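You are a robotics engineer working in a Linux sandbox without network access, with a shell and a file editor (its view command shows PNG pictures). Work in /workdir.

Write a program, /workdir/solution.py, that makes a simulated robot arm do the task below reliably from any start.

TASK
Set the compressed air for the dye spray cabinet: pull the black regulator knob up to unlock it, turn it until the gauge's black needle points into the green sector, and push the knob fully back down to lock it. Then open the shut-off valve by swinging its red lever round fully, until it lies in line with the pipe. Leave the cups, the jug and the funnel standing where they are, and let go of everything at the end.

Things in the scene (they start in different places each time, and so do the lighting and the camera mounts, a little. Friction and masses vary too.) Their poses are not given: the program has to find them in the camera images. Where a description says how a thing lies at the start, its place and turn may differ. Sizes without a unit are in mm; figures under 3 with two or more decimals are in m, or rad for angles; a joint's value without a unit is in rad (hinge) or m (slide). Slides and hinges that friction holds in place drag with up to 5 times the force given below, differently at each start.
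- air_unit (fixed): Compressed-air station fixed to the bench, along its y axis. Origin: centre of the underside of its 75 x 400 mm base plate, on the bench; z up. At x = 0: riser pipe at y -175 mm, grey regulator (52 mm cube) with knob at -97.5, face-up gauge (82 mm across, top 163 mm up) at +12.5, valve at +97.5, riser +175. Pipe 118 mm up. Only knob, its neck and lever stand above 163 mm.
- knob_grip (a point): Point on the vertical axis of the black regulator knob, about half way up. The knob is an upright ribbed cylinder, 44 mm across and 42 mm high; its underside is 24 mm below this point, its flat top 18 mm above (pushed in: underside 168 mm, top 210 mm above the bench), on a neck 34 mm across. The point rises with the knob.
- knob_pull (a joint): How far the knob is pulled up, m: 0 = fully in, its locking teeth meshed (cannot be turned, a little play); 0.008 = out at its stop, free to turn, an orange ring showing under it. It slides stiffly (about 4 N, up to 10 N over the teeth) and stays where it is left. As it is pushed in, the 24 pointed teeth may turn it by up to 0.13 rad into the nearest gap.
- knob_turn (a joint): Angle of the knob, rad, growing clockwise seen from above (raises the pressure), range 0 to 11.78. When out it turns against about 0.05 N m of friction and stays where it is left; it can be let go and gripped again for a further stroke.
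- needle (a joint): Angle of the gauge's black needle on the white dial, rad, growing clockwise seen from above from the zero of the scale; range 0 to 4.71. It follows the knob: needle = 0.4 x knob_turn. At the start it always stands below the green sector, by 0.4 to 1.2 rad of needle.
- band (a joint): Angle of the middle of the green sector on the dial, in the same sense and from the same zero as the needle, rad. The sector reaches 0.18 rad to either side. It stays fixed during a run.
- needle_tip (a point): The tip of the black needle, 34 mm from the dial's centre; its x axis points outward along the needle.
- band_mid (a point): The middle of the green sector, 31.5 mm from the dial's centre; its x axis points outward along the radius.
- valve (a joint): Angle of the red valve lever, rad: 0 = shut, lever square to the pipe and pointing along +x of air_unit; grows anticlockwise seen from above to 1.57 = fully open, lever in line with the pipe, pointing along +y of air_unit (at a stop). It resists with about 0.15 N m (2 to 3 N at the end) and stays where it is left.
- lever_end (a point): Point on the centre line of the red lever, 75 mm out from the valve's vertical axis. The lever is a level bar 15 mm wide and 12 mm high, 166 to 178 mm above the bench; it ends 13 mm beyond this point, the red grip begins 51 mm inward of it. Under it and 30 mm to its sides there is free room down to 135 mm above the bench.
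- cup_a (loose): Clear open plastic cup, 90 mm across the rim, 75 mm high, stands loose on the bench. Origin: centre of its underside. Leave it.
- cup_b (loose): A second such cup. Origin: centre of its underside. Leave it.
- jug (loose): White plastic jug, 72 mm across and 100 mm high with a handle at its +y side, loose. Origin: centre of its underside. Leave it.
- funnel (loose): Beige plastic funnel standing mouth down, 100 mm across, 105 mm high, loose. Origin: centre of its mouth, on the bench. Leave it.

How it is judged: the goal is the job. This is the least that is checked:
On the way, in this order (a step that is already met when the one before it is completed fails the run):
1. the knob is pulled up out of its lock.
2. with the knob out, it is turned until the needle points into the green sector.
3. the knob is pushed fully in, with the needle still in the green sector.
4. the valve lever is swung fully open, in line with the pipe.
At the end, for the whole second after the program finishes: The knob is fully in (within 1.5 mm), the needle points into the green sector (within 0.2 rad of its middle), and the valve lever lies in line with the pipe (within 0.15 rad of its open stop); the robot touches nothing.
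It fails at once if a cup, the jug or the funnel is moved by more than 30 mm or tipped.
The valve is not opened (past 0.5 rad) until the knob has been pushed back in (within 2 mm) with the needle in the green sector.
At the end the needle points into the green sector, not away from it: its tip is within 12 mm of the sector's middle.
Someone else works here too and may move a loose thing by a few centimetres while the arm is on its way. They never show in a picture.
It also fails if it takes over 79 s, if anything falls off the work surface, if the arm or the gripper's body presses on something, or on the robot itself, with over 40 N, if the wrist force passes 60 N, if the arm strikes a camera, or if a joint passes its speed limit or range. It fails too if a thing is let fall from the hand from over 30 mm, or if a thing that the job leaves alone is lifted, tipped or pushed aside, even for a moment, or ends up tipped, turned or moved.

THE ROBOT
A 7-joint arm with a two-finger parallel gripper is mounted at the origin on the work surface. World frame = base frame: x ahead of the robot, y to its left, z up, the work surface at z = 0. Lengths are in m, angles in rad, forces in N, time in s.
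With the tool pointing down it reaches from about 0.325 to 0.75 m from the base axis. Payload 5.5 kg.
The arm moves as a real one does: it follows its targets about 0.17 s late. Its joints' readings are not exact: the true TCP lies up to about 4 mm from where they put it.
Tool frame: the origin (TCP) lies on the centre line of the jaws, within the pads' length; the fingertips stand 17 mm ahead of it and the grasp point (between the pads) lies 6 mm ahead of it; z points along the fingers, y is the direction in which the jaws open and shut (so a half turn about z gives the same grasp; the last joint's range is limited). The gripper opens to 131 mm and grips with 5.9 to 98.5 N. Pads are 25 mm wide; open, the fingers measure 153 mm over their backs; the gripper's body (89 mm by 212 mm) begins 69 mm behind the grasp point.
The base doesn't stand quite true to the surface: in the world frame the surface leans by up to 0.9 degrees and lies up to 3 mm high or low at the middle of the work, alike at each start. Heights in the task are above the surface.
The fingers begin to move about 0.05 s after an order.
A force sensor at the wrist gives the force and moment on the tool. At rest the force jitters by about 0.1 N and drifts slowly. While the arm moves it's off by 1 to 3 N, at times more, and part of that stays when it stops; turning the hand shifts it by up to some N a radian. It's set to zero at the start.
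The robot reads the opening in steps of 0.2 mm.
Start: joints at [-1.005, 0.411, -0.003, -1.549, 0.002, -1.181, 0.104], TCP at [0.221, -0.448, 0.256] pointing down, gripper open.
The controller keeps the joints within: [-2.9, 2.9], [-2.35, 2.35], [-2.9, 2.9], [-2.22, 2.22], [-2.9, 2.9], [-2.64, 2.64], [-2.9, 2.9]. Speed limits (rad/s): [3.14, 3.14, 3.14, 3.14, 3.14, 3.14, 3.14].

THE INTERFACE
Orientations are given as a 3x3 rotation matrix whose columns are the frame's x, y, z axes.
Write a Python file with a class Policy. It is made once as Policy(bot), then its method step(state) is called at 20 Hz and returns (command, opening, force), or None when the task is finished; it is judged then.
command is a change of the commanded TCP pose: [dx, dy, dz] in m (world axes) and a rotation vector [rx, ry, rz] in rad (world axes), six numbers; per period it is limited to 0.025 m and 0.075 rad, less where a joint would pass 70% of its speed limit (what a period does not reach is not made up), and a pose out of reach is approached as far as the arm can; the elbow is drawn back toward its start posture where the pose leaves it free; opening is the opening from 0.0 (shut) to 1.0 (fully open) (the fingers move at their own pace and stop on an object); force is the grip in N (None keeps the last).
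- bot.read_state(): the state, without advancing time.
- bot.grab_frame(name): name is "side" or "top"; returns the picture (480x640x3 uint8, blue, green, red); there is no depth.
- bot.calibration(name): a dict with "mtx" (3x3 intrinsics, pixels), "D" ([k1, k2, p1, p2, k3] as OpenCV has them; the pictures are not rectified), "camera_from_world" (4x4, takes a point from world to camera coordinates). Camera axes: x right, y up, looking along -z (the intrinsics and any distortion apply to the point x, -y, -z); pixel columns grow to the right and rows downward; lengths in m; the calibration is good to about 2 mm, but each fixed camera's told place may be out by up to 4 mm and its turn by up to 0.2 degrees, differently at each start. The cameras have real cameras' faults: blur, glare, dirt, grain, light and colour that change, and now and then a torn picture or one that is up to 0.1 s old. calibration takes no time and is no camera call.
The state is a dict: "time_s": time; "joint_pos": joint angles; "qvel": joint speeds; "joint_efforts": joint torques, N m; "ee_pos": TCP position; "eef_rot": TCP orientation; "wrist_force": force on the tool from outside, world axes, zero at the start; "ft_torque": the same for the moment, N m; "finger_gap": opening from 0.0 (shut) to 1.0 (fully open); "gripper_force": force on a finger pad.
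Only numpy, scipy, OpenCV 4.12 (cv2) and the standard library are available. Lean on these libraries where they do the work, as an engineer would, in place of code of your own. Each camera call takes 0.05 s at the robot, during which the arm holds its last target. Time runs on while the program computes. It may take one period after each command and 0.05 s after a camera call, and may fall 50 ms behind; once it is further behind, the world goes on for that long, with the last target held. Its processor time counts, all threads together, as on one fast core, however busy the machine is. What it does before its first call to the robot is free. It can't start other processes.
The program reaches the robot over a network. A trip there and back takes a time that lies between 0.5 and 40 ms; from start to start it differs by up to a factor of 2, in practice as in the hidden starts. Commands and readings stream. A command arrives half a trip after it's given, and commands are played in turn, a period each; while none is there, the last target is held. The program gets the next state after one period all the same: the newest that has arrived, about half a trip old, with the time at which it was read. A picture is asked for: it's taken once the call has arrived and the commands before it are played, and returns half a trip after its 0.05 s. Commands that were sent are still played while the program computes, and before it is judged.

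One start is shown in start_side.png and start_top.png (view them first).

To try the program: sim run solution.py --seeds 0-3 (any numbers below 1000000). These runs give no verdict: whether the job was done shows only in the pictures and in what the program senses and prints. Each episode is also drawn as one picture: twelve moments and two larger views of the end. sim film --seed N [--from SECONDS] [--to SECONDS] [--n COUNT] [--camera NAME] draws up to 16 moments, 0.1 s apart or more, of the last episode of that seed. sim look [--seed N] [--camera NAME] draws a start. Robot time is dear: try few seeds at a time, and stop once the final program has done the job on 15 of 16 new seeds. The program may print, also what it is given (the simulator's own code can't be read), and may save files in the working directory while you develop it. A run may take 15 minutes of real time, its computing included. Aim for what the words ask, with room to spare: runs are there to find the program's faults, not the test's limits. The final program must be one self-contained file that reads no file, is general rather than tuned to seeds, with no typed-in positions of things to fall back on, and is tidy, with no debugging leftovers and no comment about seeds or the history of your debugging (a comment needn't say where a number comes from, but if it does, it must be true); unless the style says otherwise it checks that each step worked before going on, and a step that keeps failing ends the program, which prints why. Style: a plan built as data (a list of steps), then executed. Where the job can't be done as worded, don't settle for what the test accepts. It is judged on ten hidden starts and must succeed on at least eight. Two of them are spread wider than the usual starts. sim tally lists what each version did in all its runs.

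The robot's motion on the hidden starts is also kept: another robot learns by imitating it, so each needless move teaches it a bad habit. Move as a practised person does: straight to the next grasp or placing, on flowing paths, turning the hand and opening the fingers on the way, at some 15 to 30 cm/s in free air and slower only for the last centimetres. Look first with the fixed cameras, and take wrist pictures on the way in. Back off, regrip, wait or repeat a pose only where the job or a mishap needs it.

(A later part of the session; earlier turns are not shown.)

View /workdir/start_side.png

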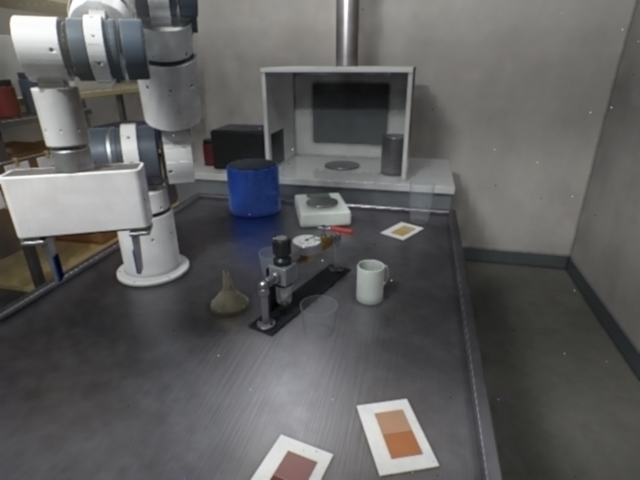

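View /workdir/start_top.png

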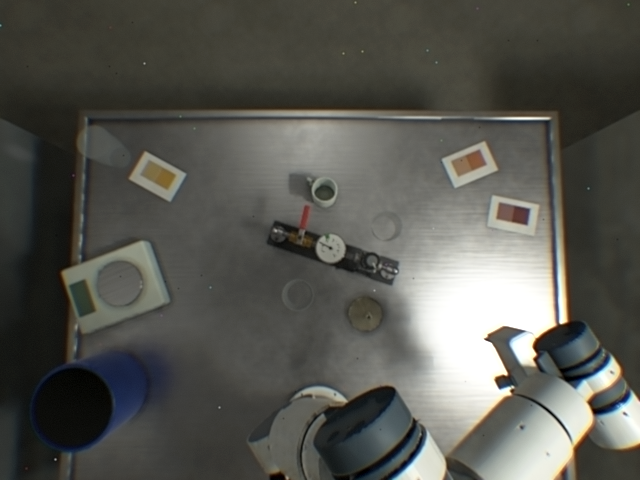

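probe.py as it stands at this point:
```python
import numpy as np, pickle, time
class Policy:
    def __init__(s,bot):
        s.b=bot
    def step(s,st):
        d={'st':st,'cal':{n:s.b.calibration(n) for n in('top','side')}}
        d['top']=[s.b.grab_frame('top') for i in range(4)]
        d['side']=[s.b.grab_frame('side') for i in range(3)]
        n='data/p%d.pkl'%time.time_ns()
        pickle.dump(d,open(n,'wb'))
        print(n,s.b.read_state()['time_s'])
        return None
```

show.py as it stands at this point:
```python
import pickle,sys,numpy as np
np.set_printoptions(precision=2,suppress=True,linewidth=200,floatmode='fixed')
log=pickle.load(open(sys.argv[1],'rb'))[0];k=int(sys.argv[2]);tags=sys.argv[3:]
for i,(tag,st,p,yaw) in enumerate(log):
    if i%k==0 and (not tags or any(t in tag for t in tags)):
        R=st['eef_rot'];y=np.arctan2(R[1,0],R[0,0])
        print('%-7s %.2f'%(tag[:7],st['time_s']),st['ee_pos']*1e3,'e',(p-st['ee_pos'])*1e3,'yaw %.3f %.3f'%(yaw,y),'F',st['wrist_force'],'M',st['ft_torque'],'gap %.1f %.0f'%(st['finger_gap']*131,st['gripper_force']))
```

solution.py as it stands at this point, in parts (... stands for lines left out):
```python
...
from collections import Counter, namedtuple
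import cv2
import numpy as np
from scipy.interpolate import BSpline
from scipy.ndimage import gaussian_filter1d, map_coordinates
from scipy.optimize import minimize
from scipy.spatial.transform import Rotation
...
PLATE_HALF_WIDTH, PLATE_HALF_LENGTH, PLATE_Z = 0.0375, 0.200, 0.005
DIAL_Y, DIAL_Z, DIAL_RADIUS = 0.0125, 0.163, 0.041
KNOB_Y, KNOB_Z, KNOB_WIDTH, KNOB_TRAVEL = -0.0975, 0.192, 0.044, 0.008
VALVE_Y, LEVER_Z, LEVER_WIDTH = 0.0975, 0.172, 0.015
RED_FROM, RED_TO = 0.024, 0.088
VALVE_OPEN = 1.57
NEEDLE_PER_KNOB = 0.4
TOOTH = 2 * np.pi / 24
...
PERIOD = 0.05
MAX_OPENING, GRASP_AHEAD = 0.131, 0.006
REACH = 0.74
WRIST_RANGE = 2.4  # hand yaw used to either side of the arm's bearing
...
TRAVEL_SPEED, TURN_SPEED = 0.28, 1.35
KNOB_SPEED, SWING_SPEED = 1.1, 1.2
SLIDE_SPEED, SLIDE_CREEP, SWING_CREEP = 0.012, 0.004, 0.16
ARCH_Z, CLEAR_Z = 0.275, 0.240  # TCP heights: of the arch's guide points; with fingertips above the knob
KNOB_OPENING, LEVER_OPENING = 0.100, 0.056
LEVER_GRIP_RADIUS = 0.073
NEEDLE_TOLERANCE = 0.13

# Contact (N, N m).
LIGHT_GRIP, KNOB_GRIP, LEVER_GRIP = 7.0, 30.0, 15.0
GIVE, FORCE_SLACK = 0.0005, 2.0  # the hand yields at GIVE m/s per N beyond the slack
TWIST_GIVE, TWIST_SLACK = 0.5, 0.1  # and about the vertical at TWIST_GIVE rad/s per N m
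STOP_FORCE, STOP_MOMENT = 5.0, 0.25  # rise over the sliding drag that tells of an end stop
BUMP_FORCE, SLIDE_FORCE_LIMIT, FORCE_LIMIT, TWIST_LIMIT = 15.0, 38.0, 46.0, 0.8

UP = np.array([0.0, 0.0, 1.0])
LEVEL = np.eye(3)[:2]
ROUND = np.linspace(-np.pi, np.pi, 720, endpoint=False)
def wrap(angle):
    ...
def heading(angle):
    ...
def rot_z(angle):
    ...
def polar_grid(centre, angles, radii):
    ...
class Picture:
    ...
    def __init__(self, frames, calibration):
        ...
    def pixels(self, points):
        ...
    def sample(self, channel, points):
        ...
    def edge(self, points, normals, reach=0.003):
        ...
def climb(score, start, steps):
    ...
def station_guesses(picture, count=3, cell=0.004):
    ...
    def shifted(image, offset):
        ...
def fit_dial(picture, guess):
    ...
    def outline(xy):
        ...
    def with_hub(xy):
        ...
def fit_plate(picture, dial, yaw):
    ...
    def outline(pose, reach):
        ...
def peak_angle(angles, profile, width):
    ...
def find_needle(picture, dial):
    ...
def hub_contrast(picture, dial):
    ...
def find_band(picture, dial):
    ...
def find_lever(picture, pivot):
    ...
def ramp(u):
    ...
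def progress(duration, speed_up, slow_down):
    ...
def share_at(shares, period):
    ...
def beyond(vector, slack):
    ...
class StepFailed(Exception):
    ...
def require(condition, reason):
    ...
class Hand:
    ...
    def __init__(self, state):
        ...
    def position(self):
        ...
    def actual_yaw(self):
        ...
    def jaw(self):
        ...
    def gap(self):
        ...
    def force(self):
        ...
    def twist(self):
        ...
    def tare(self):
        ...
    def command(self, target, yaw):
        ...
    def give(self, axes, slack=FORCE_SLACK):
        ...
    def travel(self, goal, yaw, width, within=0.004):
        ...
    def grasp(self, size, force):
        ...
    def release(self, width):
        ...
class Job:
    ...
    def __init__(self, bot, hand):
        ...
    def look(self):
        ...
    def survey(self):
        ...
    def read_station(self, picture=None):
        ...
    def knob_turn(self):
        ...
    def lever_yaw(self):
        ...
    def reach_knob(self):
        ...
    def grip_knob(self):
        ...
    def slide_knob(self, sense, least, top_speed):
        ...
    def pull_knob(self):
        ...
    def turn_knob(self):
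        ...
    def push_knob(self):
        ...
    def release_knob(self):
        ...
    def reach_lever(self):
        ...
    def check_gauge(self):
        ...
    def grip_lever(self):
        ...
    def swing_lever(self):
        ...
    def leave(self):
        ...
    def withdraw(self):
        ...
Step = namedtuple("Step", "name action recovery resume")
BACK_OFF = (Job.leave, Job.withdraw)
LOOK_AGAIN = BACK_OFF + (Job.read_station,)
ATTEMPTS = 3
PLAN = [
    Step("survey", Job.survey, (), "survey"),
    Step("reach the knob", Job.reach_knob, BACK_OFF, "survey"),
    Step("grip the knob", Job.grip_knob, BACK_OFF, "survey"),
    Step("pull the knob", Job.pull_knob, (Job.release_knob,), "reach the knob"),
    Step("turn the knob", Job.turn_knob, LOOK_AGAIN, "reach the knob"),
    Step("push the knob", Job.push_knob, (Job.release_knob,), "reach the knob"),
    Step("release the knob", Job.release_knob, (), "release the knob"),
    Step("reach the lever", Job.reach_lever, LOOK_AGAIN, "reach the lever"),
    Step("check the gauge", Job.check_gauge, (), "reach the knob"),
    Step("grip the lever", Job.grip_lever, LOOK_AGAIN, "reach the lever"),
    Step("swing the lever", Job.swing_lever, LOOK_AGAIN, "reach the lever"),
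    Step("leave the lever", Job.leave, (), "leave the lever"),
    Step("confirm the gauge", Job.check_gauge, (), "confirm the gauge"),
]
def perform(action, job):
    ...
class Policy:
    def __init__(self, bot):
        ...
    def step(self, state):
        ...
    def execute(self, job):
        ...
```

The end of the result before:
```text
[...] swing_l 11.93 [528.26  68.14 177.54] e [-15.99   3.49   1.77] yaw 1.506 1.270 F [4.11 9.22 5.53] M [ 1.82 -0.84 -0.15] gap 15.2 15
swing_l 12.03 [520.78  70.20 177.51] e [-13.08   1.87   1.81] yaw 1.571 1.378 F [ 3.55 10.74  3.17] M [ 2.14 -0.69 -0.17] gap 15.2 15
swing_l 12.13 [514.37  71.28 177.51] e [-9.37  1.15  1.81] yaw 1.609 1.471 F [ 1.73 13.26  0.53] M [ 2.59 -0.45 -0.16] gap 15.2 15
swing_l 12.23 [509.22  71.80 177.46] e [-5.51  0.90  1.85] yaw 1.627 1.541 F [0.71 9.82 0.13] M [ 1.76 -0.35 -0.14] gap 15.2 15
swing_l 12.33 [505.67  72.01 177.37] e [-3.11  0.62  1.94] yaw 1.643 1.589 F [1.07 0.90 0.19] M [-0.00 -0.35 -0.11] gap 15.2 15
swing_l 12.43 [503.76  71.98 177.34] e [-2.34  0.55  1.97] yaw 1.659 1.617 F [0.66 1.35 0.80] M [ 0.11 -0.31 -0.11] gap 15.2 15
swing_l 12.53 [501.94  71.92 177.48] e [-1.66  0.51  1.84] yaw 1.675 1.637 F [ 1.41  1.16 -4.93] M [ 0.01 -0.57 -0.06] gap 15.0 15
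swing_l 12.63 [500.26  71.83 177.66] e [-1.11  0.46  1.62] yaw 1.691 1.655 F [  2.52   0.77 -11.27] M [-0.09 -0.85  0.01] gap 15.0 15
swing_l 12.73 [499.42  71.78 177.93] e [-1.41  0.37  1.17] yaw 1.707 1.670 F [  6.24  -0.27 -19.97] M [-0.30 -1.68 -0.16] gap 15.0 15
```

```bash
cd /workdir; sed -i 's/LEVER_GRIP = 7.0, 30.0, 15.0/LEVER_GRIP = 7.0, 30.0, 13.0/' solution.py
mk(){ cat solution.py logtail.py > $1; cat >> $1; }
mk s_a.py <<'E'
_rk=Job.reach_knob
def reach_knob(s):
    if not hasattr(s,'inj'):
        s.inj=1
        y=s.hand.yaw+0.62*(s.lever_yaw()+s.knob_turn()-s.hand.yaw)
        d=0.013*heading(y)+0.006*UP; s.knob=s.knob+d; s.pivot=s.pivot+d
    yield from _rk(s)
PLAN[1]=PLAN[1]._replace(action=reach_knob)
E
sed 's/d=0.013\*heading(y)+0.006\*UP/d=-0.011*heading(y)+0.011*heading(y+1.57)-0.006*UP/' s_a.py > s_b.py
mk s_c.py <<'E'
_rk=Job.reach_knob
def reach_knob(s):
    if not hasattr(s,'inj'):
        s.inj=1; s.shortfall-=0.28; s.turned=0.125
    yield from _rk(s)
PLAN[1]=PLAN[1]._replace(action=reach_knob)
E
sim run s_a.py --seeds 3 | tee oa.txt; sim run s_b.py --seeds 0| tee ob.txt; sim run s_c.py --seeds 6 | tee oc.txt
python3 - <<'E'
import pickle,glob,numpy as np
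for f in sorted(glob.glob('data/r*.pkl')):
    L=pickle.load(open(f,'rb'))[0];q=np.array([x[1]['joint_pos'] for x in L]);p=np.array([x[1]['ee_pos'] for x in L]);r=np.hypot(p[:,0],p[:,1]);i=r.argmax()
    print(round(r[i],3),q[i].round(2),q.min(0).round(1),q.max(0).round(1))
E
```

```bash
cd /workdir; sim run probe.py --seeds 100-119 >/dev/null; cat > t2.py <<'E'
import pickle,glob,io,contextlib
from solution import *
rng=np.random.default_rng(0)
class B:
    def __init__(s,d,f): s.d=d;s.i=0;s.f=f
    def grab_frame(s,n): s.i+=1;return np.clip(s.f(s.d[n][s.i%4].astype(np.float32)),0,255).astype(np.uint8)
    def calibration(s,n): return s.d['cal'][n]
deg={'dark':lambda a:a*.35+rng.normal(0,3,a.shape),'bright':lambda a:a*1.5,'veil':lambda a:a*.45+120+rng.normal(0,2,a.shape),'blur':lambda a:cv2.GaussianBlur(a,(0,0),1.2),'cast':lambda a:a*[.7,.95,1.2],'noise':lambda a:a+rng.normal(0,10,a.shape)}
def run(d,f):
    j=Job(B(d,f),Hand(d['st']))
    try:
        with contextlib.redirect_stdout(io.StringIO()): j.survey()
    except StepFailed as e: return str(e)
    return np.r_[j.knob[:2]*1e3,j.yaw,j.shortfall,j.lever-j.yaw,j.clear_view]
E={k:[] for k in deg}
np.set_printoptions(precision=2,suppress=True,linewidth=200)
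for i,f in enumerate(sorted(glob.glob('data/p*.pkl'))):
    d=pickle.load(open(f,'rb'));r=run(d,lambda a:a);print(i,r)
    for k in deg:
        x=run(d,deg[k])
        if isinstance(x,str): print('   ',k,x)
        else:
            E[k].append(abs(x-r)[:5])
            if abs(x-r)[3]>.06 or abs(x-r)[:2].max()>2: print('   ',k,x)
for k in E: print(k,np.max(E[k],0))
E
python3 t2.py
```

```text
seed 3: ran (15.25 s, 0.08 s of it while the program computed)
  peaks (forces smoothed over 0.04 s; joint_speed as a share of its limit): {'wrist_N': 24.24, 'joint_speed': 0.32}
  printed:
    station at (0.490, 0.046), yaw 0.06; needle 0.76 rad below the middle of the green
    knob pulled up 8.2 mm to its stop
    knob pushed in 8.2 mm to its stop
    view [1.0601318 1.2455306 1.2075535] [1.0225992  0.31831643 0.11322504] 0.0 0.027386066204516328 [-0.00656881 -0.00693312  0.        ]
    needle seen +0.01 rad from the middle of the green
    lever at its stop, +0.01 rad from the line of the pipe
    view [1.0116048  0.94100446 1.0001371 ] [1.0225992  0.31831643 0.11322504] 0.008726646259971549 -0.008726646259971993 [-0.00656881 -0.00693312  0.        ]
    needle seen -0.01 rad from the middle of the green
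    done: pressure set, knob locked, valve open
    {'reach_knob': 3, 'grip_knob': 7, 'pull_knob': 16, 'turn_knob': 25, 'push_knob': 18, 'release_knob': 20, 'reach_lever': 3, 'grip_lever': 4, 'swing_lever': 23, 'leave': 24, 'check_gauge': 1}
    data/r1799213963700606484.pkl
seed 3 drawn, picture: /workdir/pics/film_21_3.png
1 run
seed 0: ran (16.65 s, 0.08 s of it while the program computed)
  peaks (forces smoothed over 0.04 s; joint_speed as a share of its limit): {'wrist_N': 22.87, 'joint_speed': 0.32}
  printed:
    station at (0.595, 0.031), yaw -0.34; needle 0.76 rad below the middle of the green
    knob pulled up 8.2 mm to its stop
    knob pushed in 8.4 mm to its stop
    view [0.97794235 1.096415   0.8008598 ] [0.5076065  0.25016275 0.06762227] 0.0 0.029175088191353962 [ 0.01507115 -0.00487903  0.        ]
    needle seen -0.04 rad from the middle of the green
    lever at its stop, +0.03 rad from the line of the pipe
    view [1.0298489 1.2549932 0.8374488] [0.5076065  0.25016275 0.06762227] 0.008726646259971549 0.04363323129985819 [ 0.01507115 -0.00487903  0.        ]
    needle seen -0.05 rad from the middle of the green
    done: pressure set, knob locked, valve open
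    {'reach_knob': 3, 'grip_knob': 20, 'pull_knob': 19, 'turn_knob': 24, 'push_knob': 16, 'release_knob': 19, 'reach_lever': 2, 'grip_lever': 3, 'swing_lever': 22, 'leave': 15, 'check_gauge': 2}
    data/r1799213987476098830.pkl
seed 0 drawn, picture: /workdir/pics/film_22_0.png
1 run
seed 6: ran (37.64 s, 0.08 s of it while the program computed)
  peaks (forces smoothed over 0.04 s; joint_speed as a share of its limit): {'wrist_N': 45.18, 'joint_speed': 0.35}
  printed:
    station at (0.471, 0.105), yaw -0.05; needle 0.83 rad below the middle of the green
    knob pulled up 8.2 mm to its stop
    'push the knob' failed: the knob jammed after 5.6 mm; trying again
    knob pulled up 4.6 mm to its stop
    knob pushed in 8.4 mm to its stop
    view [1.101251  1.3332983 1.0187823] [0.9541526  0.307862   0.10701901] 0.02617993877991509 -0.028042435954918725 [0.00096901 0.00287905 0.        ]
    'check the gauge' failed: needle seen -0.20 rad from the middle of the green; trying again
    knob pulled up 8.4 mm to its stop
    'turn the knob' failed: the knob binds; trying again
    knob pulled up 0.5 mm to its stop
    knob pushed in 8.3 mm to its stop
    view [0.98515373 1.2984926  1.1435397 ] [1.0423536  0.33505994 0.0853959 ] 0.0 -0.038046646476741865 [0.00493895 0.0015476  0.        ]
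    needle seen -0.00 rad from the middle of the green
    lever at its stop, +0.00 rad from the line of the pipe
    view [0.9453875 1.3349684 1.0367167] [1.0423536  0.33505994 0.0853959 ] 0.008726646259971993 0.0 [0.00493895 0.0015476  0.        ]
    needle seen +0.01 rad from the middle of the green
    done: pressure set, knob locked, valve open
    {'reach_knob': 3, 'grip_knob': 9, 'pull_knob': 33, 'turn_knob': 45, 'push_knob': 39, 'release_knob': 43, 'reach_lever': 3, 'leave': 46, 'withdraw': 3, 'grip_lever': 9, 'swing_lever': 24, 'check_gauge': 1}
    data/r1799214024335649454.pkl
seed 6 drawn, picture: /workdir/pics/film_23_6.png
1 run
0.558 [-0.36  0.54  0.15 -1.48 -0.08 -1.13 -1.14] [-1.   0.3 -0.  -1.6 -0.2 -1.2 -1.1] [-0.4  0.5  0.4 -1.5  0.  -1.1  0.1]
0.708 [-0.16  0.85  0.4  -0.94 -0.3  -1.4   0.26] [-1.   0.4 -0.1 -1.5 -0.3 -1.5 -1.2] [-0.   0.9  0.5 -0.9  0.1 -1.2  1. ]
0.706 [ 0.07  0.85  0.4  -0.96 -0.31 -1.37  0.21] [-1.   0.3 -0.1 -1.7 -0.3 -1.5 -0.8] [ 0.2  0.9  0.5 -0.9  0.1 -1.1  1.2]
0.681 [ 0.29  0.79  0.37 -1.1  -0.27 -1.3   0.2 ] [-1.   0.2 -0.2 -1.8 -0.3 -1.4 -0.9] [ 0.4  0.8  0.5 -1.   0.1 -1.1  1.3]
0.577 [ 0.22  0.59  0.19 -1.48 -0.13 -1.09  0.28] [-1.   0.2 -0.2 -1.8 -0.2 -1.3 -1.1] [ 0.4  0.6  0.3 -1.4  0.1 -1.   0.9]
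0.578 [-0.04  0.57  0.22 -1.48 -0.13 -1.1   0.1 ] [-1.   0.3 -0.2 -1.8 -0.2 -1.3 -1.4] [ 0.1  0.6  0.4 -1.4  0.1 -1.   0.9]
0.719 [ 0.22  0.88  0.44 -0.9  -0.35 -1.41  0.19] [-1.   0.2 -0.1 -1.7 -0.4 -1.5 -0.7] [ 0.3  0.9  0.5 -0.9  0.1 -1.1  1.2]
0.578 [ 0.22  0.58  0.2  -1.47 -0.13 -1.1   0.28] [-1.   0.2 -0.2 -1.8 -0.2 -1.3 -1.1] [ 0.4  0.6  0.4 -1.4  0.1 -1.   0.9]
0.706 [ 0.07  0.86  0.41 -0.98 -0.32 -1.36  0.15] [-1.   0.3 -0.1 -1.7 -0.3 -1.5 -0.8] [ 0.2  0.9  0.5 -0.9  0.1 -1.1  1.2]
0.59 [ 0.34  0.61  0.22 -1.44 -0.15 -1.11  0.13] [-1.   0.1 -0.3 -1.9 -0.2 -1.3 -0.9] [ 0.4  0.6  0.3 -1.4  0.2 -1.   1. ]
```

```text
0 [496.47 -64.22   0.06   0.76   0.11   1.03   0.32   0.11]
    dark [496.62 -64.18   0.06   0.7    0.11   0.92   0.29   0.11]
1 [ 589.6  -224.18   -0.23    0.79    0.15    0.94    0.31    0.12]
    veil the station is not to be seen
2 [ 516.3  -188.13    0.09    0.82    0.03    1.04    0.28    0.12]
    veil the station is not to be seen
3 [558.51 -72.15  -0.34   0.76   0.1    0.51   0.25   0.07]
    veil the station is not to be seen
4 [551.25  18.34  -0.29   0.56   0.05   0.84   0.28   0.11]
    veil the station is not to be seen
5 [464.81  -5.26  -0.05   0.83   0.12   0.94   0.31   0.11]
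6 [553.39  34.58  -0.03   0.8    0.05   0.92   0.3    0.09]
7 [ 463.45 -177.23   -0.33    0.83    0.      1.11    0.35    0.13]
8 [514.93 -63.34   0.2    0.7   -0.01   1.18   0.38   0.14]
    veil the station is not to be seen
9 [ 648.26 -106.76    0.19    0.77    0.13    0.78    0.26    0.11]
    bright the gauge cannot be read
    veil [ 648.83 -106.01    0.19    0.83    0.13    0.32    0.11    0.04]
10 [555.88   8.46  -0.17   0.74   0.11   0.64   0.28   0.09]
    veil the station is not to be seen
11 [ 507.29 -104.09   -0.25    0.97    0.07    0.9     0.34    0.09]
    veil the station is not to be seen
12 [ 501.42 -213.62   -0.15    0.45    0.03    0.92    0.21    0.11]
    veil the station is not to be seen
    blur [ 501.95 -213.43   -0.15   -3.05    0.03    0.43    0.08    0.08]
13 [ 629.38 -120.33    0.07    0.78    0.13    0.87    0.31    0.12]
    noise [ 629.43 -120.31    0.07    0.68    0.13    0.93    0.29    0.1 ]
14 [450.3  -54.76  -0.32   0.72   0.11   1.06   0.32   0.12]
    veil the station is not to be seen
15 [535.08 -44.58  -0.14   0.77   0.05   0.87   0.35   0.1 ]
    veil the station is not to be seen
16 [468.88 -78.3   -0.26   0.52   0.14   1.23   0.36   0.12]
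    veil the station is not to be seen
17 [ 591.29 -120.62    0.16    0.89    0.12    0.86    0.28    0.12]
    veil the station is not to be seen
18 [ 630.79 -172.91   -0.02    0.6     0.      0.92    0.36    0.11]
    dark [ 630.8  -173.02   -0.02    0.66    0.01    0.79    0.33    0.07]
    veil the station is not to be seen
    noise [ 630.87 -172.86   -0.02    0.71    0.01    0.92    0.38    0.08]
19 [ 629.01 -119.04    0.1     0.73    0.12    0.8     0.3     0.1 ]
    veil the station is not to be seen
20 [515.36  -5.66  -0.1    1.08   0.02   1.03   0.29   0.09]
    veil the station is not to be seen
21 [515.31 -60.26  -0.31   0.79   0.12   0.87   0.34   0.1 ]
    veil the station is not to be seen
22 [ 486.19 -136.59   -0.12    0.86    0.01    0.95    0.32    0.1 ]
23 [519.33  -7.58  -0.28   0.75   0.11   1.3    0.38   0.13]
    veil the station is not to be seen
24 [ 511.26 -109.97    0.19    0.85    0.01    1.01    0.32    0.1 ]
    dark [ 511.   -110.3     0.19    0.78    0.01    0.92    0.3     0.11]
    veil the station is not to be seen
25 [ 577.3  -261.42    0.15    0.66    0.03    1.14    0.35    0.11]
    veil the station is not to be seen
    noise [ 577.37 -261.15    0.15    0.55    0.03    1.27    0.34    0.08]
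26 [ 503.89 -101.78    0.08    0.7     0.02    0.97    0.44    0.09]
    dark [ 504.08 -101.76    0.08    0.77    0.02    0.9     0.4     0.07]
    veil the station is not to be seen
27 [ 538.57 -106.12   -0.32    0.76    0.04    0.6     0.23    0.06]
    dark [ 538.74 -106.1    -0.32    0.67    0.05    0.5     0.21    0.05]
    veil the station is not to be seen
28 [595.1   48.99   0.32   0.7    0.02   0.66   0.24   0.08]
    bright the gauge cannot be read
    veil the station is not to be seen
29 [454.82 -80.07  -0.1    0.83   0.     1.36   0.36   0.15]
    veil the station is not to be seen
30 [518.95 -33.47  -0.12   1.04  -0.     0.82   0.21   0.09]
    bright the gauge cannot be read
31 [ 580.16 -132.92   -0.25    0.51    0.15    0.89    0.36    0.1 ]
    veil the station is not to be seen
dark [0.43 0.37 0.   0.09 0.01]
bright [0.63 0.3  0.   0.03 0.01]
veil [0.57 0.75 0.   0.06 0.01]
blur [1.37 0.64 0.01 3.51 0.02]
cast [0.1  0.07 0.   0.01 0.01]
noise [0.65 0.7  0.   0.11 0.02]
```

```bash
cd /workdir; python3 show.py $(grep -o 'data/r.*pkl' oc.txt) 2 pull turn push release| cut -c1-170 | awk '$2>6 && $2<24'
```

```bash
cd /workdir; cat > v2.py <<'E'
import pickle,glob
from solution import *
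ims=[]
for f in sorted(glob.glob('data/p*.pkl'))[12:]:
    d=pickle.load(open(f,'rb'));P=Picture(d['top'][:3],d['cal']['top'])
    g,y=next(station_guesses(P));c,q=fit_dial(P,g);n=find_needle(P,c);b=find_band(P,c)
    m=cv2.resize(np.median(d['top'][:3],0).astype(np.uint8),None,fx=8,fy=8,interpolation=cv2.INTER_CUBIC)
    def px(p):
        v,u=P.pixels(np.array(p));return (np.stack([u,v],-1)*8+3.5).round().astype(np.int32)
    for a in(n[0],b[0]): cv2.polylines(m,[px([c+.038*heading(a),c+.05*heading(a)])],False,(0,255,255),1)
    u,v=px([c])[0];cv2.circle(m,(u,v),1,(0,255,255));ims.append(m[v-160:v+160,u-160:u+160])
cv2.imwrite('z.png',cv2.vconcat([cv2.hconcat(ims[i:i+5]) for i in range(0,20,5)]))
E
python3 v2.py
```

View /workdir/z.png

```text
turn_kn 6.04 [464.99   1.09 206.65] e [-1.61 -4.47 -0.84] yaw -0.929 -0.793 F [ 1.35 10.11 -6.07] M [ 2.72 -0.65  0.10] gap 43.6 30
turn_kn 6.14 [465.35   1.44 206.65] e [-1.86 -4.41 -0.85] yaw -0.934 -0.863 F [ 2.28  9.75 -6.42] M [ 2.54 -0.86  0.11] gap 43.6 30
turn_kn 6.24 [465.57   1.66 206.67] e [-1.96 -4.23 -0.86] yaw -0.934 -0.903 F [ 2.69  9.21 -6.76] M [ 2.36 -1.00  0.11] gap 43.6 30
push_kn 6.34 [465.66   1.73 206.67] e [-1.90 -3.92 -1.47] yaw -0.933 -0.920 F [ 2.97  9.15 -7.65] M [ 2.41 -1.12  0.11] gap 43.6 30
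push_kn 6.44 [465.71   1.76 206.66] e [-1.78 -3.58 -2.66] yaw -0.932 -0.928 F [ 3.16  9.06 -8.07] M [ 2.41 -1.17  0.13] gap 43.6 30
push_kn 6.54 [465.73   1.87 206.64] e [-1.66 -3.39 -3.84] yaw -0.931 -0.932 F [ 2.17  5.82 -6.13] M [ 1.66 -0.97  0.07] gap 43.6 30
push_kn 6.64 [465.83   1.90 206.57] e [-1.74 -3.25 -4.97] yaw -0.931 -0.932 F [-1.16  4.47  1.16] M [ 1.33 -0.15  0.04] gap 43.6 30
push_kn 6.74 [465.89   1.87 205.99] e [-1.86 -2.96 -5.58] yaw -0.931 -0.931 F [-2.55  6.58 10.67] M [1.72 0.24 0.03] gap 43.6 30
push_kn 6.84 [465.90   1.89 204.70] e [-1.93 -2.74 -5.50] yaw -0.931 -0.931 F [-2.55  5.97 10.26] M [1.63 0.20 0.01] gap 43.6 30
push_kn 6.94 [465.90   1.90 203.54] e [-1.98 -2.53 -5.37] yaw -0.931 -0.931 F [-2.24  5.78 10.59] M [1.51 0.15 0.03] gap 43.6 30
push_kn 7.04 [465.94   1.89 202.74] e [-2.11 -2.31 -5.42] yaw -0.931 -0.931 F [-3.62  5.60 15.68] M [ 1.48  0.42 -0.01] gap 43.6 30
push_kn 7.14 [466.01   1.87 202.17] e [-2.33 -2.04 -5.44] yaw -0.931 -0.932 F [-5.12  5.99 23.16] M [1.55 0.79 0.01] gap 43.6 30
push_kn 7.24 [466.06   1.85 201.69] e [-2.59 -1.76 -5.23] yaw -0.931 -0.932 F [-6.93  6.53 31.11] M [ 1.64  1.15 -0.04] gap 43.6 30
push_kn 7.34 [466.13   1.81 201.27] e [-2.90 -1.44 -4.97] yaw -0.931 -0.932 F [-7.40  6.59 37.48] M [ 1.62  1.40 -0.11] gap 43.6 30
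release 7.44 [466.16   1.78 200.85] e [-0.99 -0.45 -1.38] yaw -0.932 -0.932 F [-7.54  6.37 41.92] M [ 1.50  1.49 -0.10] gap 43.6 30
release 7.54 [464.03   1.64 197.36] e [2.11 0.17 3.70] yaw -0.932 -0.933 F [-0.76 -0.22 -2.06] M [-0.02  0.09  0.01] gap 58.2 0
pull_kn 9.14 [469.71  -3.72 199.14] e [ 0.10 -0.09 -0.74] yaw -0.308 -0.306 F [ 0.98  2.83 -2.67] M [ 0.70 -0.39 -0.13] gap 43.6 30
pull_kn 9.24 [469.53  -3.76 199.22] e [ 0.36  0.00 -0.42] yaw -0.313 -0.307 F [ 2.93  3.00 -6.93] M [ 0.81 -0.93 -0.22] gap 43.6 30
pull_kn 9.34 [469.46  -3.76 199.32] e [ 0.61  0.07 -0.12] yaw -0.315 -0.308 F [ 5.21  2.89 -9.10] M [ 0.84 -1.41 -0.16] gap 43.6 30
pull_kn 9.44 [469.44  -3.75 199.31] e [0.87 0.15 0.29] yaw -0.317 -0.308 F [ 6.17  2.90 -6.97] M [ 0.82 -1.60 -0.18] gap 43.6 30
pull_kn 9.54 [469.47  -3.74 199.35] e [1.04 0.21 0.65] yaw -0.318 -0.310 F [ 4.71  2.40 -9.11] M [ 0.69 -1.29 -0.15] gap 43.6 30
pull_kn 9.64 [469.48  -3.73 199.45] e [1.16 0.26 0.95] yaw -0.319 -0.312 F [  3.88   2.11 -10.04] M [ 0.63 -1.11 -0.10] gap 43.6 30
pull_kn 9.74 [469.50  -3.72 199.74] e [1.29 0.29 1.06] yaw -0.319 -0.313 F [  4.07   2.00 -11.10] M [ 0.57 -1.14 -0.06] gap 43.6 30
pull_kn 9.84 [469.52  -3.72 200.23] e [1.42 0.33 0.97] yaw -0.319 -0.315 F [  4.09   2.07 -11.44] M [ 0.60 -1.16  0.03] gap 43.6 30
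pull_kn 9.94 [469.54  -3.71 200.73] e [1.52 0.38 0.87] yaw -0.319 -0.316 F [  3.36   2.38 -11.53] M [ 0.65 -1.03  0.04] gap 43.6 30
pull_kn 10.04 [469.57  -3.72 201.13] e [1.59 0.44 0.87] yaw -0.319 -0.317 F [  2.88   2.87 -11.63] M [ 0.69 -0.90  0.02] gap 43.6 30
pull_kn 10.14 [469.58  -3.72 201.53] e [1.65 0.50 0.87] yaw -0.319 -0.318 F [  2.39   2.73 -11.48] M [ 0.69 -0.80  0.04] gap 43.6 30
pull_kn 10.24 [469.60  -3.72 201.95] e [1.69 0.54 0.85] yaw -0.319 -0.319 F [  1.69   2.56 -11.30] M [ 0.69 -0.68  0.05] gap 43.6 30
pull_kn 10.34 [469.61  -3.72 202.37] e [1.71 0.56 0.83] yaw -0.319 -0.319 F [  0.98   2.52 -11.27] M [ 0.68 -0.51  0.04] gap 43.6 30
pull_kn 10.44 [469.63  -3.72 202.76] e [1.69 0.58 0.84] yaw -0.319 -0.319 F [  0.54   2.33 -11.50] M [ 0.69 -0.39  0.02] gap 43.6 30
pull_kn 10.54 [469.65  -3.72 203.12] e [1.69 0.60 0.88] yaw -0.319 -0.320 F [  0.13   2.62 -11.36] M [ 0.68 -0.27  0.04] gap 43.6 30
pull_kn 10.64 [469.65  -3.72 203.45] e [1.68 0.60 0.95] yaw -0.319 -0.320 F [ -0.79   2.07 -11.40] M [ 0.64 -0.14  0.03] gap 43.6 30
pull_kn 10.74 [469.65  -3.72 203.66] e [1.68 0.60 1.14] yaw -0.319 -0.320 F [ -0.32   2.05 -14.02] M [ 0.57 -0.20  0.03] gap 43.6 30
turn_kn 10.84 [469.63  -3.70 203.73] e [1.71 0.58 1.05] yaw -0.319 -0.321 F [  0.52   1.46 -18.56] M [ 0.43 -0.39  0.05] gap 43.6 30
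turn_kn 10.94 [469.61  -3.70 203.79] e [1.72 0.57 0.36] yaw -0.321 -0.321 F [  1.15   0.87 -23.16] M [ 0.27 -0.61  0.03] gap 43.6 30
turn_kn 11.04 [469.60  -3.68 203.83] e [ 1.74  0.56 -0.46] yaw -0.327 -0.321 F [  1.56   0.60 -25.67] M [ 0.20 -0.70  0.05] gap 43.6 30
turn_kn 11.14 [469.57  -3.68 203.88] e [ 1.82  0.56 -1.41] yaw -0.332 -0.322 F [  2.65   0.16 -28.66] M [ 0.15 -0.94  0.02] gap 43.6 30
turn_kn 11.24 [469.55  -3.67 203.85] e [ 1.93  0.54 -2.31] yaw -0.333 -0.326 F [  3.05   0.45 -26.39] M [ 0.20 -1.08  0.04] gap 43.6 30
turn_kn 11.34 [469.68  -3.71 203.73] e [ 1.81  0.58 -2.53] yaw -0.333 -0.330 F [ -1.00   2.04 -13.01] M [ 0.56 -0.01  0.03] gap 43.6 30
push_kn 11.44 [469.80  -3.75 203.60] e [ 1.59  0.69 -2.99] yaw -0.333 -0.332 F [-5.54  3.18 -1.30] M [0.86 1.06 0.03] gap 43.6 30
push_kn 11.54 [469.86  -3.77 203.49] e [ 1.29  0.83 -4.09] yaw -0.333 -0.333 F [-7.65  3.93  5.74] M [1.02 1.61 0.04] gap 43.6 30
push_kn 11.64 [469.93  -3.78 203.39] e [ 0.88  0.99 -5.19] yaw -0.333 -0.333 F [-10.03   4.24  10.62] M [1.13 2.22 0.02] gap 43.6 30
push_kn 11.74 [469.98  -3.78 202.81] e [ 0.40  1.13 -5.81] yaw -0.333 -0.334 F [-11.86   3.87  10.51] M [0.99 2.69 0.02] gap 43.6 30
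push_kn 11.84 [470.03  -3.77 202.09] e [-0.17  1.23 -6.29] yaw -0.333 -0.334 F [-13.01   3.36  10.54] M [0.90 3.02 0.03] gap 43.6 30
push_kn 11.94 [469.98  -3.77 200.98] e [-0.62  1.34 -6.31] yaw -0.333 -0.334 F [-12.45   2.83  10.66] M [0.76 2.78 0.01] gap 43.6 30
push_kn 12.04 [469.94  -3.75 199.91] e [-1.03  1.41 -6.16] yaw -0.333 -0.334 F [-11.53   2.79  10.89] M [0.69 2.56 0.04] gap 43.6 30
push_kn 12.14 [469.90  -3.75 199.21] e [-1.44  1.50 -6.21] yaw -0.333 -0.335 F [-11.80   2.63  15.55] M [ 0.70  2.64 -0.03] gap 43.6 30
push_kn 12.24 [469.89  -3.75 198.85] e [-1.90  1.61 -6.48] yaw -0.333 -0.335 F [-12.21   3.02  20.48] M [ 0.79  2.77 -0.10] gap 43.6 30
push_kn 12.34 [469.88  -3.75 198.57] e [-2.37  1.72 -6.62] yaw -0.333 -0.336 F [-12.30   3.19  25.64] M [ 0.84  2.84 -0.12] gap 43.6 30
push_kn 12.44 [469.87  -3.74 198.35] e [-2.86  1.81 -6.68] yaw -0.335 -0.336 F [-12.45   3.24  29.44] M [ 0.85  2.87 -0.18] gap 43.6 30
push_kn 12.54 [469.85  -3.75 198.20] e [-3.31  1.93 -6.71] yaw -0.338 -0.336 F [-12.31   2.98  32.45] M [ 0.85  2.80 -0.18] gap 43.6 30
push_kn 12.64 [469.81  -3.74 198.01] e [-3.72  2.02 -6.67] yaw -0.343 -0.338 F [-11.29   2.86  33.04] M [ 0.79  2.63 -0.24] gap 43.6 30
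push_kn 12.74 [469.79  -3.73 197.90] e [-4.11  2.10 -6.70] yaw -0.347 -0.341 F [-10.57   2.48  33.68] M [ 0.68  2.40 -0.21] gap 43.6 30
push_kn 12.84 [469.76  -3.72 197.78] e [-4.44  2.17 -6.72] yaw -0.352 -0.345 F [-9.84  2.45 32.80] M [ 0.61  2.17 -0.20] gap 43.6 30
push_kn 12.94 [469.73  -3.71 197.70] e [-4.72  2.22 -6.76] yaw -0.356 -0.349 F [-8.58  2.05 32.51] M [ 0.50  1.95 -0.20] gap 43.6 30
push_kn 13.04 [469.69  -3.70 197.59] e [-4.93  2.26 -6.79] yaw -0.359 -0.353 F [-7.61  1.42 30.94] M [ 0.41  1.70 -0.18] gap 43.6 30
push_kn 13.14 [469.66  -3.70 197.49] e [-5.10  2.28 -6.85] yaw -0.361 -0.357 F [-6.57  1.41 30.11] M [ 0.32  1.49 -0.18] gap 43.6 30
push_kn 13.24 [469.65  -3.68 197.41] e [-5.26  2.28 -6.95] yaw -0.364 -0.360 F [-5.92  0.93 29.55] M [ 0.26  1.34 -0.18] gap 43.6 30
push_kn 13.34 [469.62  -3.67 197.33] e [-5.37  2.28 -7.05] yaw -0.365 -0.363 F [-5.03  0.66 28.86] M [ 0.22  1.22 -0.14] gap 43.6 30
push_kn 13.44 [469.61  -3.67 197.24] e [-5.48  2.28 -7.16] yaw -0.366 -0.365 F [-5.15  0.65 28.60] M [ 0.18  1.14 -0.15] gap 43.6 30
push_kn 13.54 [469.60  -3.68 197.17] e [-5.57  2.29 -7.29] yaw -0.367 -0.366 F [-4.92  0.47 28.70] M [ 0.14  1.10 -0.12] gap 43.6 30
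push_kn 13.64 [469.57  -3.67 197.08] e [-5.63  2.28 -7.40] yaw -0.369 -0.368 F [-4.42  0.30 28.29] M [ 0.14  1.04 -0.16] gap 43.6 30
push_kn 13.74 [469.58  -3.67 197.02] e [-5.73  2.28 -7.53] yaw -0.370 -0.369 F [-4.43  0.23 28.27] M [ 0.11  1.03 -0.15] gap 43.6 30
push_kn 13.84 [469.57  -3.67 196.94] e [-5.80  2.27 -7.65] yaw -0.371 -0.370 F [-4.30  0.42 28.66] M [ 0.11  0.99 -0.15] gap 43.6 30
push_kn 13.94 [469.57  -3.68 196.83] e [-5.89  2.28 -7.73] yaw -0.372 -0.371 F [-4.86  0.41 29.71] M [ 0.15  1.04 -0.15] gap 43.6 30
push_kn 14.04 [469.51  -3.65 195.33] e [-5.82  2.24 -6.63] yaw -0.385 -0.375 F [ 0.37 -1.28 14.81] M [-0.20 -0.11 -0.45] gap 43.6 30
push_kn 14.14 [469.50  -3.65 195.22] e [-5.82  2.25 -6.91] yaw -0.401 -0.379 F [-0.75 -0.54 18.96] M [-0.04  0.13 -0.41] gap 43.6 30
release 14.24 [469.50  -3.66 195.18] e [-3.88  1.50 -4.70] yaw -0.400 -0.389 F [-1.08 -0.02 24.02] M [ 0.06  0.21 -0.23] gap 43.6 30
release 14.34 [467.31  -3.15 193.26] e [ 2.19 -0.50  1.92] yaw -0.389 -0.397 F [-3.18  0.09 -0.03] M [-0.01  0.33 -0.03] gap 48.8 0
release 14.44 [467.13  -3.21 193.34] e [ 2.37 -0.45  1.84] yaw -0.389 -0.398 F [-1.55  0.55 -0.18] M [ 0.01  0.08 -0.02] gap 69.1 0
pull_kn 18.71 [465.36  -5.28 198.85] e [0.59 2.55 0.35] yaw 0.386 0.383 F [ 3.04 -4.58  3.53] M [-0.76 -0.85 -0.06] gap 43.6 30
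pull_kn 18.81 [465.32  -5.27 198.84] e [0.79 2.33 1.56] yaw 0.386 0.383 F [ 3.81 -5.22  3.09] M [-0.92 -1.06 -0.10] gap 43.6 30
pull_kn 18.91 [465.30  -5.29 198.89] e [1.03 2.14 2.71] yaw 0.386 0.383 F [ 5.00 -5.58 -1.52] M [-1.12 -1.35 -0.11] gap 43.6 30
pull_kn 19.01 [465.30  -5.29 199.01] e [1.27 1.92 3.79] yaw 0.386 0.383 F [  5.83  -6.08 -11.74] M [-1.34 -1.61 -0.11] gap 43.6 30
pull_kn 19.11 [465.29  -5.29 199.79] e [1.55 1.69 4.21] yaw 0.386 0.383 F [  6.10  -5.94 -11.60] M [-1.19 -1.58 -0.08] gap 43.6 30
pull_kn 19.21 [465.29  -5.32 200.63] e [1.80 1.54 4.57] yaw 0.386 0.383 F [  5.42  -4.87 -11.52] M [-1.03 -1.48 -0.06] gap 43.6 30
pull_kn 19.31 [465.31  -5.34 201.55] e [2.02 1.41 4.76] yaw 0.386 0.384 F [  5.29  -4.16 -11.52] M [-0.88 -1.39 -0.07] gap 43.6 30
pull_kn 19.41 [465.31  -5.35 202.42] e [2.23 1.29 4.82] yaw 0.386 0.384 F [  4.79  -3.73 -10.90] M [-0.75 -1.29 -0.09] gap 43.6 30
pull_kn 19.51 [465.33  -5.36 203.22] e [2.40 1.19 4.79] yaw 0.386 0.384 F [  4.19  -3.25 -11.32] M [-0.64 -1.20 -0.07] gap 43.6 30
pull_kn 19.61 [465.33  -5.38 203.94] e [2.58 1.10 4.68] yaw 0.386 0.384 F [  4.24  -3.32 -11.24] M [-0.57 -1.12 -0.08] gap 43.6 30
pull_kn 19.71 [465.35  -5.39 204.60] e [2.71 1.04 4.51] yaw 0.386 0.384 F [  3.74  -2.75 -11.33] M [-0.49 -1.03 -0.07] gap 43.6 30
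pull_kn 19.81 [465.34  -5.39 205.36] e [2.86 0.95 4.15] yaw 0.386 0.384 F [  3.46  -2.86 -11.48] M [-0.48 -0.99 -0.08] gap 43.6 30
pull_kn 19.91 [465.41  -5.39 206.46] e [2.90 0.88 3.44] yaw 0.386 0.384 F [  2.27  -2.56 -11.35] M [-0.53 -0.67 -0.07] gap 43.6 30
pull_kn 20.01 [465.41  -5.37 207.11] e [2.96 0.79 3.20] yaw 0.386 0.384 F [  1.80  -3.58 -15.63] M [-0.72 -0.67 -0.08] gap 43.6 30
turn_kn 20.11 [465.39  -5.36 207.23] e [3.08 0.67 2.88] yaw 0.385 0.384 F [  2.82  -4.34 -24.68] M [-1.04 -0.88 -0.08] gap 43.6 30
turn_kn 20.21 [465.39  -5.37 207.33] e [3.24 0.51 1.81] yaw 0.368 0.384 F [  3.58  -5.07 -30.38] M [-1.20 -1.03 -0.08] gap 43.6 30
turn_kn 20.31 [465.36  -5.37 207.38] e [3.44 0.34 0.59] yaw 0.316 0.383 F [  4.35  -5.26 -33.74] M [-1.21 -1.25 -0.07] gap 43.6 30
turn_kn 20.41 [465.23  -5.28 207.50] e [ 3.86  0.05 -1.06] yaw 0.228 0.362 F [  7.15  -5.49 -42.92] M [-1.33 -1.85  0.01] gap 43.6 30
```

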